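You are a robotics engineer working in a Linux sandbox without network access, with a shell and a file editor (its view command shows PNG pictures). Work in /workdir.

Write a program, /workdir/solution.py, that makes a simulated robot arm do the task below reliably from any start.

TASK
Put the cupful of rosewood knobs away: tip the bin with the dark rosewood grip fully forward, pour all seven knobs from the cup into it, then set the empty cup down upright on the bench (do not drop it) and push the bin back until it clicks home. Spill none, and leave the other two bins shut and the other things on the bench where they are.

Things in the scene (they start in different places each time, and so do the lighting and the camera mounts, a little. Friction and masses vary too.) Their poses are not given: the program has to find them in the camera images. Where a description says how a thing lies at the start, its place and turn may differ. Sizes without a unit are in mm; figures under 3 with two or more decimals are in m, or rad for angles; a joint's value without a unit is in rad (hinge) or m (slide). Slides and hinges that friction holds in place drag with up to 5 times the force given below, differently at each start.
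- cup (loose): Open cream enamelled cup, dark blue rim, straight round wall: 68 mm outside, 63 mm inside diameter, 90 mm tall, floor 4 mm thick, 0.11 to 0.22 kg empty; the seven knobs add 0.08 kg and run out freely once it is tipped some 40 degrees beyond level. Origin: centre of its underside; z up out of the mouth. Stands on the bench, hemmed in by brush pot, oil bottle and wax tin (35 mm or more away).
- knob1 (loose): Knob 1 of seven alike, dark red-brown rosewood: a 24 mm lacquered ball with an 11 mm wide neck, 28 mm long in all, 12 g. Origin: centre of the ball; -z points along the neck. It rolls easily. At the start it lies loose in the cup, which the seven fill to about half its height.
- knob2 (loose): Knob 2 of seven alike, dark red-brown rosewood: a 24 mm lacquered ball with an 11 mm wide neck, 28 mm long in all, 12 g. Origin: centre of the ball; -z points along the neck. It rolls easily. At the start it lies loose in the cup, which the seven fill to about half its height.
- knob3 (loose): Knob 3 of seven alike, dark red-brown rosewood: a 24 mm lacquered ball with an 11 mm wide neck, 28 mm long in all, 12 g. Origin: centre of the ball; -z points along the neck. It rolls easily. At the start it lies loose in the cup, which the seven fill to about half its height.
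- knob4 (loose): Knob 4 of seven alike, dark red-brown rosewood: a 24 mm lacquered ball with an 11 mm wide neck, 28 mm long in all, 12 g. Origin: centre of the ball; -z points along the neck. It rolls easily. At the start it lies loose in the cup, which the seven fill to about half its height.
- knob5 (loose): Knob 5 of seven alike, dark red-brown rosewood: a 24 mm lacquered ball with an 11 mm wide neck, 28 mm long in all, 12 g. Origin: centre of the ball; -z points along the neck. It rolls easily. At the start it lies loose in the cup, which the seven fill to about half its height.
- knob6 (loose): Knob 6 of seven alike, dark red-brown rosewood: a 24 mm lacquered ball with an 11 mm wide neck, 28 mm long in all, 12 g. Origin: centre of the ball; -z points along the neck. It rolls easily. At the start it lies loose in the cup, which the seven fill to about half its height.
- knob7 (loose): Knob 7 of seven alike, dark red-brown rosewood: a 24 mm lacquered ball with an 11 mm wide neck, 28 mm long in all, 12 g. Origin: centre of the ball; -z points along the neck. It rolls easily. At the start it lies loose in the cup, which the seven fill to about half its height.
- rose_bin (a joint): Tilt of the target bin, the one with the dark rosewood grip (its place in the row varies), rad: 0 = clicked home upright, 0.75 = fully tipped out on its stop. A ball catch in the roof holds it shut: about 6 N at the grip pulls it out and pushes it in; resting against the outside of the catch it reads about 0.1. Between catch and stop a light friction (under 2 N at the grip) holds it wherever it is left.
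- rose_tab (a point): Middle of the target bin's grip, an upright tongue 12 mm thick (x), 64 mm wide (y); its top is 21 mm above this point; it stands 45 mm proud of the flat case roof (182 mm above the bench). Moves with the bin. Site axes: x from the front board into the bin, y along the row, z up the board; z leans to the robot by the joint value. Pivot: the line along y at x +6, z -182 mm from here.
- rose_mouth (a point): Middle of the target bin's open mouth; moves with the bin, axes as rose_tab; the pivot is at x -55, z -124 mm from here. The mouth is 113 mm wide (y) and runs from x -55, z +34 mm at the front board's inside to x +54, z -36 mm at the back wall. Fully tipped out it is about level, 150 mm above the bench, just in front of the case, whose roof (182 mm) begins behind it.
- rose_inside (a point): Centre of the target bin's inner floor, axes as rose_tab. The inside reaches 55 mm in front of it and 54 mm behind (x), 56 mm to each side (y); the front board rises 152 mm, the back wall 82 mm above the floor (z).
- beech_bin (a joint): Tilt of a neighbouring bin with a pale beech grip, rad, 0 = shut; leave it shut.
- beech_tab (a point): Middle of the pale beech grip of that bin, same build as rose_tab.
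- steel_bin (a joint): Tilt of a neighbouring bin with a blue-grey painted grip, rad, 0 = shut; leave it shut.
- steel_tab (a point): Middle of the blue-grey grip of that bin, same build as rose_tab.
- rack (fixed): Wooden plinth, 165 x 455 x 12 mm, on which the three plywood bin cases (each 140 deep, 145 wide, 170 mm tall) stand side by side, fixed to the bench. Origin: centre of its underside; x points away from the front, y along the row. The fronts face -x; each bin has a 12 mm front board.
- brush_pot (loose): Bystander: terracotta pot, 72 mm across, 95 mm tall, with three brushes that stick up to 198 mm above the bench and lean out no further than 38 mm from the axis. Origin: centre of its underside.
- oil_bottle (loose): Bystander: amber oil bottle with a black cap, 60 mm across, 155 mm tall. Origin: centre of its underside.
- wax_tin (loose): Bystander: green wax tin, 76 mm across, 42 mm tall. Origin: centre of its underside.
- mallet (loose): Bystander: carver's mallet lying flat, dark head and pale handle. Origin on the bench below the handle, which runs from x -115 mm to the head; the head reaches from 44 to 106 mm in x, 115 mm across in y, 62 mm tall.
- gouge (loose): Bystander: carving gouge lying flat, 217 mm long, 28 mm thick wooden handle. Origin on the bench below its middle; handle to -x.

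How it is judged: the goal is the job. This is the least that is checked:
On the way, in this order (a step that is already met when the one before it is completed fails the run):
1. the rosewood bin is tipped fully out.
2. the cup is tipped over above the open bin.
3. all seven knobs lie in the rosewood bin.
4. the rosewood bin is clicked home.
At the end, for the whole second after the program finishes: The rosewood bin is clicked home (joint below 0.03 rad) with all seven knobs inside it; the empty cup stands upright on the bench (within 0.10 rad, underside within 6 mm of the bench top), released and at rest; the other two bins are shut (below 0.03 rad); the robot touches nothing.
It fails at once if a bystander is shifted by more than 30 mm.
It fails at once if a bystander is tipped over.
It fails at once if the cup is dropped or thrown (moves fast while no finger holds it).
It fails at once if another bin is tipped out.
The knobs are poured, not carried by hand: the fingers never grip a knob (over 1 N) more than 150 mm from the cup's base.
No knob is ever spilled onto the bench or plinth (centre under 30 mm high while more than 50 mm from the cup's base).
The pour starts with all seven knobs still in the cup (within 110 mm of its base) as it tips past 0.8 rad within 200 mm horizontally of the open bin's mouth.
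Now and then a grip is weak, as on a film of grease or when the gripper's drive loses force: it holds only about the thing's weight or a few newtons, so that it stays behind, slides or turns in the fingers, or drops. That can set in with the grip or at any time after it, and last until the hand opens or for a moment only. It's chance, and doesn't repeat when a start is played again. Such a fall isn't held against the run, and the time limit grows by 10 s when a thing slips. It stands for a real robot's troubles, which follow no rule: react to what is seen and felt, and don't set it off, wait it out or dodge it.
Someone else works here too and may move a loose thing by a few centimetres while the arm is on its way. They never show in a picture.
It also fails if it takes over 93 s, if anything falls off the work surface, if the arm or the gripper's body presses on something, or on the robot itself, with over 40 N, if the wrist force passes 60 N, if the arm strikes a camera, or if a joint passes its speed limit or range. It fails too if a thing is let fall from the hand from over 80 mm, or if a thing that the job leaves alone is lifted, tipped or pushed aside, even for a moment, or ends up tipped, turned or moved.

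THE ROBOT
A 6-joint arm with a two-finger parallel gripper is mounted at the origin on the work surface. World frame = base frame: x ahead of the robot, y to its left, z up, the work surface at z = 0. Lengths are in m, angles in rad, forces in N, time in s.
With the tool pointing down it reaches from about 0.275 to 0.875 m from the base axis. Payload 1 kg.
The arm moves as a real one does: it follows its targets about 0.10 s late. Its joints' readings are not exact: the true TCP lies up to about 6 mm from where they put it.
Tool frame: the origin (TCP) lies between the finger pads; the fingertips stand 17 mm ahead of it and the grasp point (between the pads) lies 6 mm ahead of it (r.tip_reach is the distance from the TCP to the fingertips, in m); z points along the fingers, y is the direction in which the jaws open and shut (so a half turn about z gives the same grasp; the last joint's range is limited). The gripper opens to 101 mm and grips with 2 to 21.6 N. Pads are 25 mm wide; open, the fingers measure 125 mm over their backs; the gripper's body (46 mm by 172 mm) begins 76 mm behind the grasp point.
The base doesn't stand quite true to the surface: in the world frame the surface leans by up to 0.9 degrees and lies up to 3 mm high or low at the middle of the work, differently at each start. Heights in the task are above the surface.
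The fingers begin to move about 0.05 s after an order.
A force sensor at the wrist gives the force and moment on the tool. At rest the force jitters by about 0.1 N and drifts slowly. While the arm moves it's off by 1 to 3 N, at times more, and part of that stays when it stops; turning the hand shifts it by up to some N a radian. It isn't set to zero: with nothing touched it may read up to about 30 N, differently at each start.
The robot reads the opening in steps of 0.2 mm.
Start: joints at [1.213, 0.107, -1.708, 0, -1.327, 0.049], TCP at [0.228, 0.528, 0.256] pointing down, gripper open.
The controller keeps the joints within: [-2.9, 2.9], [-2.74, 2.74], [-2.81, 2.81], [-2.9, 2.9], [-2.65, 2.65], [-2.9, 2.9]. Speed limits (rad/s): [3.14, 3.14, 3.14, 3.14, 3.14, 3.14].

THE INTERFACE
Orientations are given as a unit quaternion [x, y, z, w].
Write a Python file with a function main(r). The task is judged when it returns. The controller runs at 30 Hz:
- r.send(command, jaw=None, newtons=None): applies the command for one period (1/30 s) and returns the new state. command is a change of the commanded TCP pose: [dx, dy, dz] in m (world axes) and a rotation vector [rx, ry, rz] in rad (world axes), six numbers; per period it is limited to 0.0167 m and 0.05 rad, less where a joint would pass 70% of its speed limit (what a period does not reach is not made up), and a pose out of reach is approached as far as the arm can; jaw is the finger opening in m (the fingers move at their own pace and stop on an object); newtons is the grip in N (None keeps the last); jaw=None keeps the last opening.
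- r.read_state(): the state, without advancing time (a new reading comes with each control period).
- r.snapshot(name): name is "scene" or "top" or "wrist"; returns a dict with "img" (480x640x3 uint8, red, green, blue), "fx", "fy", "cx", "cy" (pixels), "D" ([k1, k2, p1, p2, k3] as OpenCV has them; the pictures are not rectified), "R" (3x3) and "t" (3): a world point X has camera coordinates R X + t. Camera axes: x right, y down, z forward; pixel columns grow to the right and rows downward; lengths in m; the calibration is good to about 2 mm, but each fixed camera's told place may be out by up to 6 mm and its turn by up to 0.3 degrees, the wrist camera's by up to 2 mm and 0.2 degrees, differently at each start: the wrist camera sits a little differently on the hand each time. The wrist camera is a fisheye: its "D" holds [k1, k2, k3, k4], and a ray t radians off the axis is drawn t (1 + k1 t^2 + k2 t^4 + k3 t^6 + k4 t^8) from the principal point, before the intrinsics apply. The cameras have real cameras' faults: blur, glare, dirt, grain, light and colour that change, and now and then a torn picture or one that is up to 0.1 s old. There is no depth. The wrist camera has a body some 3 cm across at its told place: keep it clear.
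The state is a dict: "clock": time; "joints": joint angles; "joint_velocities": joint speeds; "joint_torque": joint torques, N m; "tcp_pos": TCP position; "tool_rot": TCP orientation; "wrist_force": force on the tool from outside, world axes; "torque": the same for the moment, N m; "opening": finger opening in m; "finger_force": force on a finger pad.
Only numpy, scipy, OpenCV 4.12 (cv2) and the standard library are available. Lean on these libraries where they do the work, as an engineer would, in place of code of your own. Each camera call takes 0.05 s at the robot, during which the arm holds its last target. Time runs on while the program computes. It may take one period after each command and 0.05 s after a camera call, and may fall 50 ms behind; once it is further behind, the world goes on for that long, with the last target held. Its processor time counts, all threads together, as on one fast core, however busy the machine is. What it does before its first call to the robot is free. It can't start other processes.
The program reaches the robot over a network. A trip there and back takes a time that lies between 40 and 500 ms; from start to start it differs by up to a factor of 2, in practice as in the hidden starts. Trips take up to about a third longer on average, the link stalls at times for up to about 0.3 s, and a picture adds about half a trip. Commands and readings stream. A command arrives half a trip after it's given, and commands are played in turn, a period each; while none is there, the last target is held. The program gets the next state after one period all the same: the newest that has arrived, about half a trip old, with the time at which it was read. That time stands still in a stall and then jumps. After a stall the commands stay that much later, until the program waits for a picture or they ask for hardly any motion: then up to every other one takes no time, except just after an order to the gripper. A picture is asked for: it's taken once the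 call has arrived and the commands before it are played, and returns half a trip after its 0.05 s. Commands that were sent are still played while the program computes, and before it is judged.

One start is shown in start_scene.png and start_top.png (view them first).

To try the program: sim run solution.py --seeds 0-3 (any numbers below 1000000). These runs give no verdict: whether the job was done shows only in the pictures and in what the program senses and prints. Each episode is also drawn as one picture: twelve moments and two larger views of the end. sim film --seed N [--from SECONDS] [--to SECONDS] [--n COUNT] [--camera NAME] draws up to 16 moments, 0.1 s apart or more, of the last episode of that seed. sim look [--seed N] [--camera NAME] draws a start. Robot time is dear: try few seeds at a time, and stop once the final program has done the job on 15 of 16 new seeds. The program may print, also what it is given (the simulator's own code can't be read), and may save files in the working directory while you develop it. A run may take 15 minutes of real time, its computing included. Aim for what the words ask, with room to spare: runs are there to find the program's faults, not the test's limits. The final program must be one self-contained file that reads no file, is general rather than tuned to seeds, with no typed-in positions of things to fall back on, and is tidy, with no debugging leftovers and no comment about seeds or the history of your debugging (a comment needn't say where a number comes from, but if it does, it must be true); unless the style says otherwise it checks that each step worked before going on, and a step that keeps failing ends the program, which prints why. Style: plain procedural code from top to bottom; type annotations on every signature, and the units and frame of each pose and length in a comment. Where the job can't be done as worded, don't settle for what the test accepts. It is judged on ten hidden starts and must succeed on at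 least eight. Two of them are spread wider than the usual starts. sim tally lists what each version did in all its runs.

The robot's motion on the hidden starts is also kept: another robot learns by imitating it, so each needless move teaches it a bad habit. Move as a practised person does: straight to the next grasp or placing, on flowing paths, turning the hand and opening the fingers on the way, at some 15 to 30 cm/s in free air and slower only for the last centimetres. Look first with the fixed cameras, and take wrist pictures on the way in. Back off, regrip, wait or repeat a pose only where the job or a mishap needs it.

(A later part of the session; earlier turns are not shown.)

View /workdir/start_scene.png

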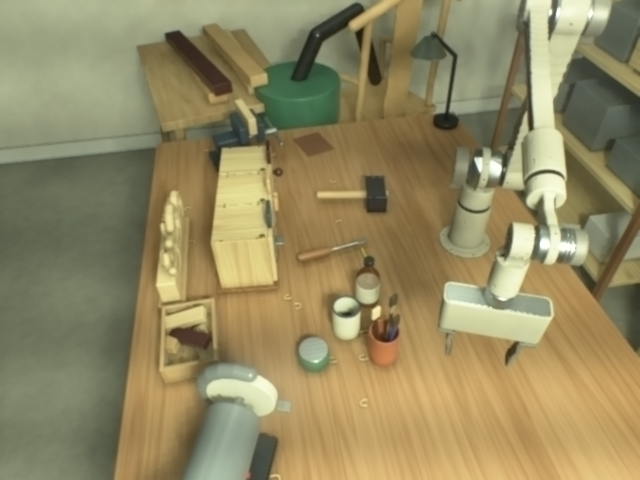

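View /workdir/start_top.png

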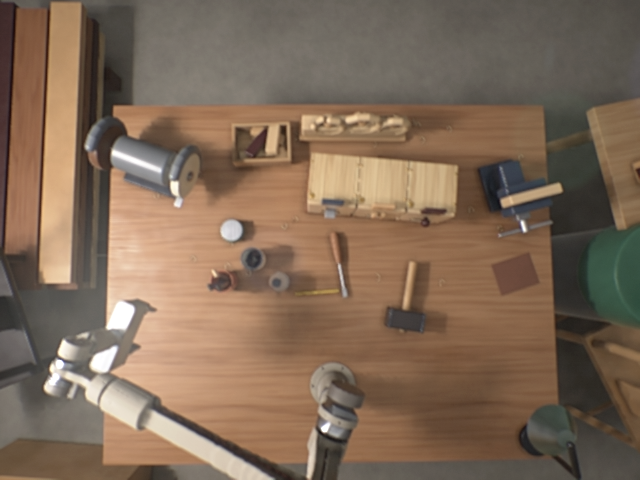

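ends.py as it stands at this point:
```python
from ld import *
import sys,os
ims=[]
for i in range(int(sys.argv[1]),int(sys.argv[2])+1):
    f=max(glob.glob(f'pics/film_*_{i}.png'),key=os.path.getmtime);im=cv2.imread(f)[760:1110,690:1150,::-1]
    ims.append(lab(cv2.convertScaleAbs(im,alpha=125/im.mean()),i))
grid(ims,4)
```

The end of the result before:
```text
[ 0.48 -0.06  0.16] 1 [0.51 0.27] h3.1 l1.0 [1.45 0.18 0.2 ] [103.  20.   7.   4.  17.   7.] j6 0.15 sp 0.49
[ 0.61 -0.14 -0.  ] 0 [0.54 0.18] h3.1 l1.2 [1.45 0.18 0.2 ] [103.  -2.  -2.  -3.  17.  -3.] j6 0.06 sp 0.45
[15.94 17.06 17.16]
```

```bash
cd /workdir; cat > fault.py <<'E'


_m0=main
_s0=survey
def survey(job):
    _s0(job); job['cup']=job['cup']+make_pose(*OFFSET)
def main(r):
    S={'t':None,'done':False}
    class V:
        tip_reach=r.tip_reach
        def read_state(s): return r.read_state()
        def snapshot(s,n): return r.snapshot(n)
        def send(s,c,jaw=None,newtons=None):
            now=r.read_state()['clock']
            if jaw==JAW_SHUT and S['t'] is None: S['t']=now
            if jaw==JAW_OPEN and S['t'] is not None: S['done']=True
            if S['t'] is not None and not S['done']:
                newtons=WEAK[2] if WEAK[0]<=now-S['t']<WEAK[1] else GRIP_FORCE
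            return r.send(c,jaw=jaw,newtons=newtons)
    _m0(V())
E
ft(){ (cat all.py; echo "OFFSET=$2; WEAK=$3"; cat fault.py rec.py) > f.py; sim run f.py --seeds $1; }
(ft 20 "(0.04,0)" "(0,99,2)"; ft 21 "(0,0.04)" "(2.2,99,3)"; ft 22 "(-0.03,-0.03)" "(4.8,99,3)"; ft 23 "(-0.04,0.02)" "(2.2,2.45,2)") > snap6.log; python3 summ.py snap6.log
```

```text
seed 20: ran (40.78 s | {'wrist_N': 10.7, 'joint_speed': 0.48} | rack-1 1.11 z10 c-0.77/0.36 | open T 0.769 | cup 0.64 -34,7,1 | gap16 h2.6 l1.0 | cup 0.72 0,-0,0 | g0.71/1 !!grip 13.3 0.71 0.0012 [-0.001 -0.     0.004  0.     0.     0.035] 0.066528 1.999776481243316 | <<The cup slipped as it was lifted; gripping it again.>> | landT-7 | cup 0.58 1,1,1 | gap26 h2.2 l0.8 | cup 0.69 0,-0,1 | g0.68/1 | pour 1.65 0.19 0.22 | g0.61/1 | g0.43/2 | d0.00 | g0.73/2 | d0.00 | landT-2 | st0.73 | tilt@39.4 0.47 -0.005 | DONE
seed 21: ran (43.66 s | {'wrist_N': 10.17, 'joint_speed': 0.43} | rack0 1.13 z7 c-0.60/0.18 | open T 0.760 | cup 0.51 1,-41,4 | gap21 h3.1 l1.0 | cup 0.76 1,-1,-0 | g0.75/0 | pour 1.45 0.183 0.195 | g0.70/4 !!grip 14.8417 0.7 0.0038 [0.001 0.    0.005 0.    0.    0.013] 0.06699000000000001 2.98794626025483 | g0.69/6 !!grip 16.4083 0.69 0.0059 [-0.004 -0.001 -0.005  0.     0.    -0.04 ] 0.06622 2.999951603737525 | d0.21 | landT-4 | st0.76 | <<The cup slipped or did not empty; gripping it again.>> | cup 0.53 1,-0,0 | gap16 h2.4 l1.0 | cup 0.64 -0,-0,-0 | g0.62/0 | pour 1.45 0.183 0.195 | g0.62/1 | g0.51/2 | d0.00 | g0.66/2 | d0.00 | landT-4 | st0.68 | tilt@42.3 0.58 -0.000 | DONE
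seed 22: ran (43.88 s | {'wrist_N': 10.36, 'joint_speed': 0.46} | rack1 0.89 z-1 c-0.70/0.23 | open T 0.755 | cup 0.61 40,30,1 | gap13 h1.8 l1.0 | cup 0.74 -1,-1,-0 | g0.73/0 | pour 1.45 0.183 0.195 | g0.73/1 | g0.63/20 !!grip 18.7583 0.63 0.0205 [-0.01  -0.001 -0.018  0.     0.    -0.176] 0.06622 2.999923361859942 | d0.32 | landT-3 | st0.72 | <<The cup slipped or did not empty; gripping it again.>> | cup 0.59 -0,1,0 | gap27 h2.2 l0.8 | cup 0.69 -0,-1,-0 | g0.69/0 | pour 1.45 0.183 0.195 | g0.73/1 | g0.39/3 | d0.00 | g0.74/1 | d0.00 | landT-3 | st0.74 | tilt@42.5 0.56 -0.000 | DONE
seed 23: ran (41.53 s | {'wrist_N': 9.75, 'joint_speed': 0.43} | rack0 1.21 z13 c-0.86/0.64 | open T 0.777 | cup 0.47 47,-18,8 | gap26 h2.7 l1.0 | cup 0.67 -2,2,-3 | g0.66/2 | pour 1.45 0.183 0.195 | g0.42/29 !!grip 14.2917 0.42 0.0286 [-0.027  0.    -0.009  0.     0.    -0.006] 0.068684 21.581073864601876 | g0.55/4 | d0.28 | landT1 | st0.62 | <<The cup slipped or did not empty; gripping it again.>> | cup 0.60 0,0,-0 | gap26 h2.7 l1.0 | cup 0.67 1,-1,1 | g0.67/0 | pour 1.45 0.183 0.195 | g0.68/2 | g0.46/2 | d0.00 | g0.69/2 | d0.00 | landT-4 | st0.71 | tilt@40.1 0.52 -0.005 | DONE
```

```bash
cd /workdir; python3 ends.py 20 23; sed -n '/^# -* the bin/,$p' solution.py; awk 'length>105' solution.py; wc -l solution.py; for n in $(grep -oE "\b[A-Z][A-Z_]{2,}\b" solution.py | sort | uniq -c | awk '$1==1{print $2}'); do echo unused $n; done
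```

View /workdir/v.png

```text
# ---------------------------------------------------------------- the bin

TRIES = 3
SLIP = 0.005     # m, a shift of the rim in the hand that counts as a slip
RIM_SEEN = 0.25  # least score of a true fit to the rim
JAW_OPEN, JAW_FORK, JAW_SHUT = 0.101, 0.07, 0.04  # m: round the cup, round a bin's grip, gripping
POURING = 0.13                                    # m/s, while the knobs run out
GRIP_FORCE = 21.6                                 # N


def survey(job: Job) -> None:
    """Find the rack, the cup and the things round the cup with the fixed cameras."""
    for _ in range(TRIES):
        shots = [look(job, "top"), look(job, "scene")]
        rack_score, job["rack"] = find_rack(shots)
        cup_score, job["cup"] = find_round(shots, "cup", make_pose(x=0.5, y=0.15), 0.44)
        found = {name: find_round(shots, name, job["cup"], 0.19) for name in ("pot", "bottle", "tin")}
        if min(rack_score, cup_score, *(score for score, _ in found.values())) > 0.3:
            job["things"] = {name: pose for name, (_, pose) in found.items()}
            job["slots"] = rank_slots(shots, job["rack"])
            return
    raise RuntimeError("the fixed cameras do not show the rack, the cup and its neighbours")


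def over_case(case: Array, x: float, z: float) -> Array:
    """The upright hand's pose (world), jaws across the bin's grip, at x, z (m, case frame)."""
    return compose(case, make_pose(x=x, z=z, heading=np.pi / 2))


def fork_path(case: Array, contact: tuple[float, float], offset: tuple[float, float],
              tilts: Array) -> Array:
    """Hand poses (world) that follow a point of the bin (x, z in m, bin frame) through tilts (rad).

    `offset` (x, z in m, case frame) leads from that point to the TCP.
    """
    points = (complex(*contact) * np.exp(1j * tilts) + complex(*offset) + 1j * PIVOT_Z)
    return np.array([over_case(case, point.real, point.imag) for point in points])


def travel(job: Job, goal: Array, scene: dict[str, list]) -> list[Leg]:
    """The legs that take the empty hand out by the job's `exit` pose and on to a goal (world)."""
    return [(job["exit"], 0.7 * FAST), (route(job["exit"], goal, scene), FAST)]


def pressed(job: Job, newtons: float) -> Callable[[State], bool]:
    """A test of whether the wrist force has changed by more than this (N) from now."""
    before = job["state"]["wrist_force"]
    return lambda state: np.linalg.norm(state["wrist_force"] - before) > newtons


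def landed(job: Job, end: Array, within: float, rise: float, limit: float) -> Callable[[State], bool]:
    """A test for contact near the pose `end` (world).

    It is met when the force changes by `rise` (N) once the hand is `within` (m) of the end,
    or by `limit` (N) anywhere on the way.
    """
    jammed, forces = pressed(job, limit), []

    def test(state: State) -> bool:
        if np.linalg.norm(state["tcp_pos"] - end[:3]) < within:
            forces.append(state["wrist_force"])
        return jammed(state) or (bool(forces) and np.linalg.norm(forces[-1] - forces[0]) > rise)

    return test


def find_rose_bin(job: Job) -> None:
    """Go above the rosewood grip; make sure of its colour and measure the rack from there."""
    for slot in job["slots"]:
        above = over_case(compose(job["rack"], make_pose(y=slot * CASE_WIDTH)), -0.035, 0.305)
        scene = obstacles(job["rack"], slot, job["things"])
        move(job, [(route(job["hand"], above, scene), FAST)], jaw=JAW_FORK)
        for _ in range(TRIES):
            shot = look(job, "wrist")
            score, rack = measure_rack(shot, job["rack"], slot)
            brightness, redness, _ = grip_colour(shot, rack, slot, [(-BOARD / 2, TAB_Z)])
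            if score > 0.35 and brightness < -0.27 and redness > -0.2:
                job["rack"], job["slot"] = rack, slot
                job["case"] = compose(rack, make_pose(y=slot * CASE_WIDTH))
                return
    raise RuntimeError("no bin shows a rosewood grip")


def bin_tilt(job: Job, above: Array) -> float:
    """Rise to a hand pose (world) clear of the grip and read the bin's tilt (rad) from there."""
    move(job, [(above, 0.7 * FAST)])
    for _ in range(TRIES):
        score, tilt = measure_tilt(look(job, "wrist"), job["case"])
        if score > 0.25:
            return tilt
    raise RuntimeError("the rosewood grip is not to be seen")


def open_bin(job: Job) -> None:
    """Hook the far fingertip behind the grip and draw the bin out on to its stop.

    The hand stays upright, as the arm has no room to lean back with a bin that is near.
    """
    contact, offset = (0.0, 0.18), (-JAW_FORK / 2, job["robot"].tip_reach)
    tilt = 0.0
    for _ in range(TRIES):
        def arc(first: float, last: float) -> Array:
            return fork_path(job["case"], contact, offset, np.linspace(first, last, 12))

        slow_from = max(tilt, BIN_OPEN - 0.03)
        out_of_catch = min(tilt + 0.1, slow_from)
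        take_up, finish = arc(tilt - 0.06, out_of_catch), arc(slow_from, BIN_OPEN + 0.07)
        stopped = not move(job, [(take_up[0] + 0.04 * UP, FAST), (take_up[0], NEAR), (take_up, 2.4 * TOUCH),
                                 (arc(out_of_catch, slow_from), 1.4 * NEAR), (finish, TOUCH)],
                           until=landed(job, arc(BIN_OPEN, BIN_OPEN)[0], 0.005, 4, 25))
        job["exit"] = job["hand"] + 0.05 * UP
        tip = place(invert(job["case"]), job["state"]["tcp_pos"]) - [offset[0], 0, offset[1] + PIVOT_Z]
        if stopped and np.arctan2(-tip[0], tip[2]) > BIN_OPEN - 0.02:
            return
        job["exit"] += 0.03 * UP
        tilt = bin_tilt(job, job["exit"])
        if tilt > BIN_OPEN - 0.02:
            return
    raise RuntimeError(f"the bin opens only to {tilt:.2f} rad")


def close_bin(job: Job) -> None:
    """Leave the cup, push the bin home with the near finger and rise clear."""
    contact, offset = (-BOARD, TAB_Z - PIVOT_Z), (JAW_FORK / 2, 0.002)
    scene = obstacles(job["rack"], job["slot"], {**job["things"], "cup": job["cup"]})
    tilt = BIN_OPEN
    for attempt in range(TRIES):
        def arc(first: float, last: float) -> Array:
            return fork_path(job["case"], contact, offset, np.linspace(first, last, 12))

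        before = fork_path(job["case"], contact, (offset[0] - 0.018, offset[1]), np.array([tilt]))[0]
        way = travel(job, before + 0.045 * UP, scene) if attempt == 0 else []
        at_catch = min(tilt, 0.14)
        move(job, way + [(before, NEAR), (arc(tilt, tilt), 3 * TOUCH), (arc(tilt, at_catch), 1.2 * NEAR),
                         (arc(at_catch, 0.03), 2 * TOUCH), (arc(0.03, -0.01 * (attempt + 1)), TOUCH)],
             jaw=JAW_FORK, until=pressed(job, 24))
        tilt = bin_tilt(job, compose(job["hand"], make_pose(y=0.05, z=0.07)))
        if tilt < 0.025:
            return
    raise RuntimeError(f"the bin stays open by {tilt:.2f} rad")


# ---------------------------------------------------------------- the cup

def look_round_cup(job: Job) -> tuple[Shot, dict[str, list]]:
    """Look whether the cup's neighbours have been moved: the wrist picture and the obstacles."""
    shots = [look(job, "scene"), look(job, "wrist")]
    for name, pose in job["things"].items():
        score, found = find_round(shots, name, pose, 0.05)
        if score > 0.48:
            job["things"][name] = found
    return shots[1], obstacles(job["rack"], job["slot"], job["things"])


def seek_cup(job: Job) -> None:
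    """Rise clear and find the standing cup afresh, when it is not where it was thought to be."""
    move(job, [(job["exit"], NEAR)], jaw=JAW_OPEN)
    for _ in range(TRIES):
        shots = [look(job, camera) for camera in ("top", "scene", "wrist")]
        score, cup = max((find_round([shots[1], other], "cup", job["cup"], 0.3)
                          for other in (shots[0], shots[2])), key=lambda found: found[0])
        if score > 0.45:
            job["cup"] = cup
            return
    raise RuntimeError("the cup is not to be seen standing on the bench")


def reach_cup(job: Job) -> bool:
    """Put the open fingers round the cup, looking on the way in. False if they are not round it."""
    scene = obstacles(job["rack"], job["slot"], job["things"])
    _, grasp = plan_grasp(job["cup"], scene, job["pours"], None)
    move(job, travel(job, backed_off(grasp, STANDOFF), scene), jaw=JAW_OPEN)
    shot, scene = look_round_cup(job)
    job["exit"] = job["hand"]
    score, cup = measure_cup(shot, job["cup"])
    if score < RIM_SEEN:
        seek_cup(job)
        return False
    job["cup"] = cup
    gap, grasp = plan_grasp(cup, scene, job["pours"], grasp)
    if gap < 0.001:
        raise RuntimeError("there is no room for the hand round the cup")
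    job["exit"] = backed_off(grasp, STANDOFF - 0.015)
    if not move(job, [(route(job["hand"], job["exit"], scene), 0.6 * FAST), (grasp, NEAR)],
                until=pressed(job, 8)):
        return False
    score, cup = measure_cup(look(job, "wrist"), cup)
    if score < RIM_SEEN:
        return False
    shift, job["cup"] = np.linalg.norm((cup - job["cup"])[:2]), make_pose(*cup[:3], heading=grasp[3])
    job["grip"] = compose(invert(job["hand"]), job["cup"]) * [1, 0, 1, 0, 0, 1]  # the jaws centre it
    return shift < 0.006


def set_jaws(job: Job, opening: float) -> None:
    """Open or close the fingers (m) and wait until they have come to rest."""
    job["state"] = job["robot"].send(np.zeros(6), jaw=opening, newtons=GRIP_FORCE)
    readings = [job["state"]]
    for _ in range(45):
        hold(job, PERIOD)
        if job["state"]["clock"] > readings[-1]["clock"]:
            readings.append(job["state"])
        gaps = [state["opening"] for state in readings]
        if abs(gaps[-1] - opening) < 0.004 or (abs(gaps[-1] - gaps[0]) > 0.005 and np.ptp(gaps[-3:]) < 0.0005):
            return


def cup_lost(state: State) -> bool:
    """Whether the fingers have closed on nothing."""
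    return state["opening"] < JAW_SHUT + 0.01


def grip_failing(state: State) -> bool:
    """Whether the fingers have lost the cup or most of their force."""
    return cup_lost(state) or state["finger_force"] < 0.4 * GRIP_FORCE


def slip_of(job: Job, shot: Shot) -> float:
    """How far (m) the rim has moved in the hand since the last look; notes how the cup now lies."""
    score, grip = measure_grip(shot, job["grip"])
    if score < 0.8 * RIM_SEEN:
        score, grip = measure_grip(look(job, "wrist"), job["grip"])
    rim = np.array([0, 0, CUP_HEIGHT])
    slip = np.linalg.norm((place(grip, rim) - place(job["grip"], rim))[::2])
    if score < 0.8 * RIM_SEEN:
        return np.inf
    if slip > SLIP / 2:
        job["grip"] = grip
    return slip


def put_down(job: Job, hand: Array) -> None:
    """Lower the cup until the bench takes it, at about this hand pose (world), and let go."""
    if not cup_lost(job["state"]):
        above = hand + np.clip(job["hand"][2] - hand[2], 0, 0.006) * UP
        move(job, [(above, NEAR), (hand - 0.007 * UP, 0.8 * TOUCH)], until=landed(job, hand, 0.007, 3, 10))
    set_jaws(job, JAW_OPEN)
    job["cup"] = compose(hand, job["grip"]) * [1, 1, 1, 1, 0, 0]
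    job["exit"] = backed_off(hand, STANDOFF - 0.015)


def pick_cup(job: Job) -> None:
    """Grip the cup and lift it a little; if it does not come along, let go and grip afresh."""
    for _ in range(2 * TRIES):
        if not reach_cup(job):
            continue
        grasp = job["hand"]
        set_jaws(job, JAW_SHUT)
        held = move(job, [(backed_off(grasp, 0.03), NEAR)], until=grip_failing)
        if slip_of(job, look(job, "wrist")) < SLIP and held:
            return
        print("The cup slipped as it was lifted; gripping it again.")
        put_down(job, compose(job["cup"], invert(job["grip"])))
    raise RuntimeError("the cup cannot be gripped")


def carry(job: Job, legs: list[Leg]) -> bool:
    """Move with the cup in the hand; ease to a stop and return False if the grip is felt to fail."""
    return move(job, legs, until=grip_failing, braking=4)


def pour(job: Job) -> bool:
    """Carry the cup to the open bin and tip it. True once it is seen to be empty."""
    scene = obstacles(job["rack"], job["slot"], job["things"])
    _, plan = plan_pour(job["case"], job["grip"], scene)
    tilts = np.linspace(POUR_FROM, POUR_TO, 40)
    path = pour_path(job["case"], job["grip"], plan, tilts)
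    job["way_back"] = []
    for _ in range(TRIES):
        arrived = carry(job, [(route(job["hand"], path[0], scene, job["grip"]), FAST)])
        if slip_of(job, look(job, "wrist")) > SLIP or grip_failing(job["state"]):
            return False
        if arrived:
            break
    else:
        return False
    tipped = carry(job, [(path[tilts < 1.35], FAST), (path[tilts >= 1.35], POURING)])
    reached = np.abs(path[:, 5] - job["hand"][5]).argmin()
    job["way_back"] = list(path[reached:len(path) // 4:-1])
    for _ in range(TRIES if tipped else 0):
        hold(job, 0.2)
        shot = look(job, "wrist")
        slip_of(job, shot)
        if dark_share(shot, job["grip"]) < 0.04 and compose(job["hand"], job["grip"])[5] > 2.1:
            return True
        carry(job, [(path[-2:-7:-1], FAST), (path[-6:], FAST)])  # rock them loose
    return False


def return_cup(job: Job) -> None:
    """Right the cup, carry it back to where it stood and set it down."""
    scene = obstacles(job["rack"], job["slot"], job["things"])
    down = plan_set_down(job["cup"], job["grip"], scene)
    job["cup"][3] = compose(down, job["grip"])[3]
    back = np.array([job["hand"], *job["way_back"]])
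    way = route(back[-1], backed_off(down, 0.06), scene, job["grip"])
    if not move(job, [(back, FAST), (way, FAST)], until=cup_lost, braking=4):
        print("The cup fell out of the fingers.")
        job["exit"] = job["hand"] + 0.04 * UP
        seek_cup(job)
        return
    shot, scene = look_round_cup(job)
    slip_of(job, shot)
    put_down(job, plan_set_down(job["cup"], job["grip"], scene))
    score, cup = measure_cup(look(job, "wrist"), job["cup"])
    if score > RIM_SEEN:
        job["cup"] = cup
    else:
        seek_cup(job)


def main(r: Any) -> None:
    """Do the job with the robot `r`, or print why it cannot be done."""
    job = {"robot": r}
    try:
        survey(job)
        find_rose_bin(job)
        open_bin(job)
        scene = obstacles(job["rack"], job["slot"], job["things"])
        job["pours"] = {lean: plan_pour(job["case"], grip_at(lean), scene)[0]
                        for lean in np.arange(0.7, 1.25, 0.1)}
        for _ in range(TRIES):
            pick_cup(job)
            emptied = pour(job)
            return_cup(job)
            if emptied:
                break
            print("The cup slipped or did not empty; gripping it again.")
        else:
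            raise RuntimeError("the knobs do not all leave the cup")
        close_bin(job)
        print("Done: the cup is empty and stands on the bench, and the rosewood bin is shut.")
    except RuntimeError as reason:
        print(f"Stopped: {reason}.")
RIM = np.array([0.0321, 0.0885, 0.0021, 0.002])  # m, the blue band: radius, height, half width, half depth
    """Find the held cup, which may have slid or swung, in a wrist picture: score and pose (hand frame)."""
                           [little, little, np.arange(-0.054, 0.037, 0.006), np.arange(-0.9, 0.91, 0.06)],
        stopped = not move(job, [(take_up[0] + 0.04 * UP, FAST), (take_up[0], NEAR), (take_up, 2.4 * TOUCH),
        if abs(gaps[-1] - opening) < 0.004 or (abs(gaps[-1] - gaps[0]) > 0.005 and np.ptp(gaps[-3:]) < 0.0005):
        move(job, [(above, NEAR), (hand - 0.007 * UP, 0.8 * TOUCH)], until=landed(job, hand, 0.007, 3, 10))
1055 solution.py
unused BORDER_CONSTANT
unused BORDER_REPLICATE
unused CUP_BORE
unused INTER_CUBIC
unused MORPH_ELLIPSE
unused TM_CCOEFF_NORMED
```

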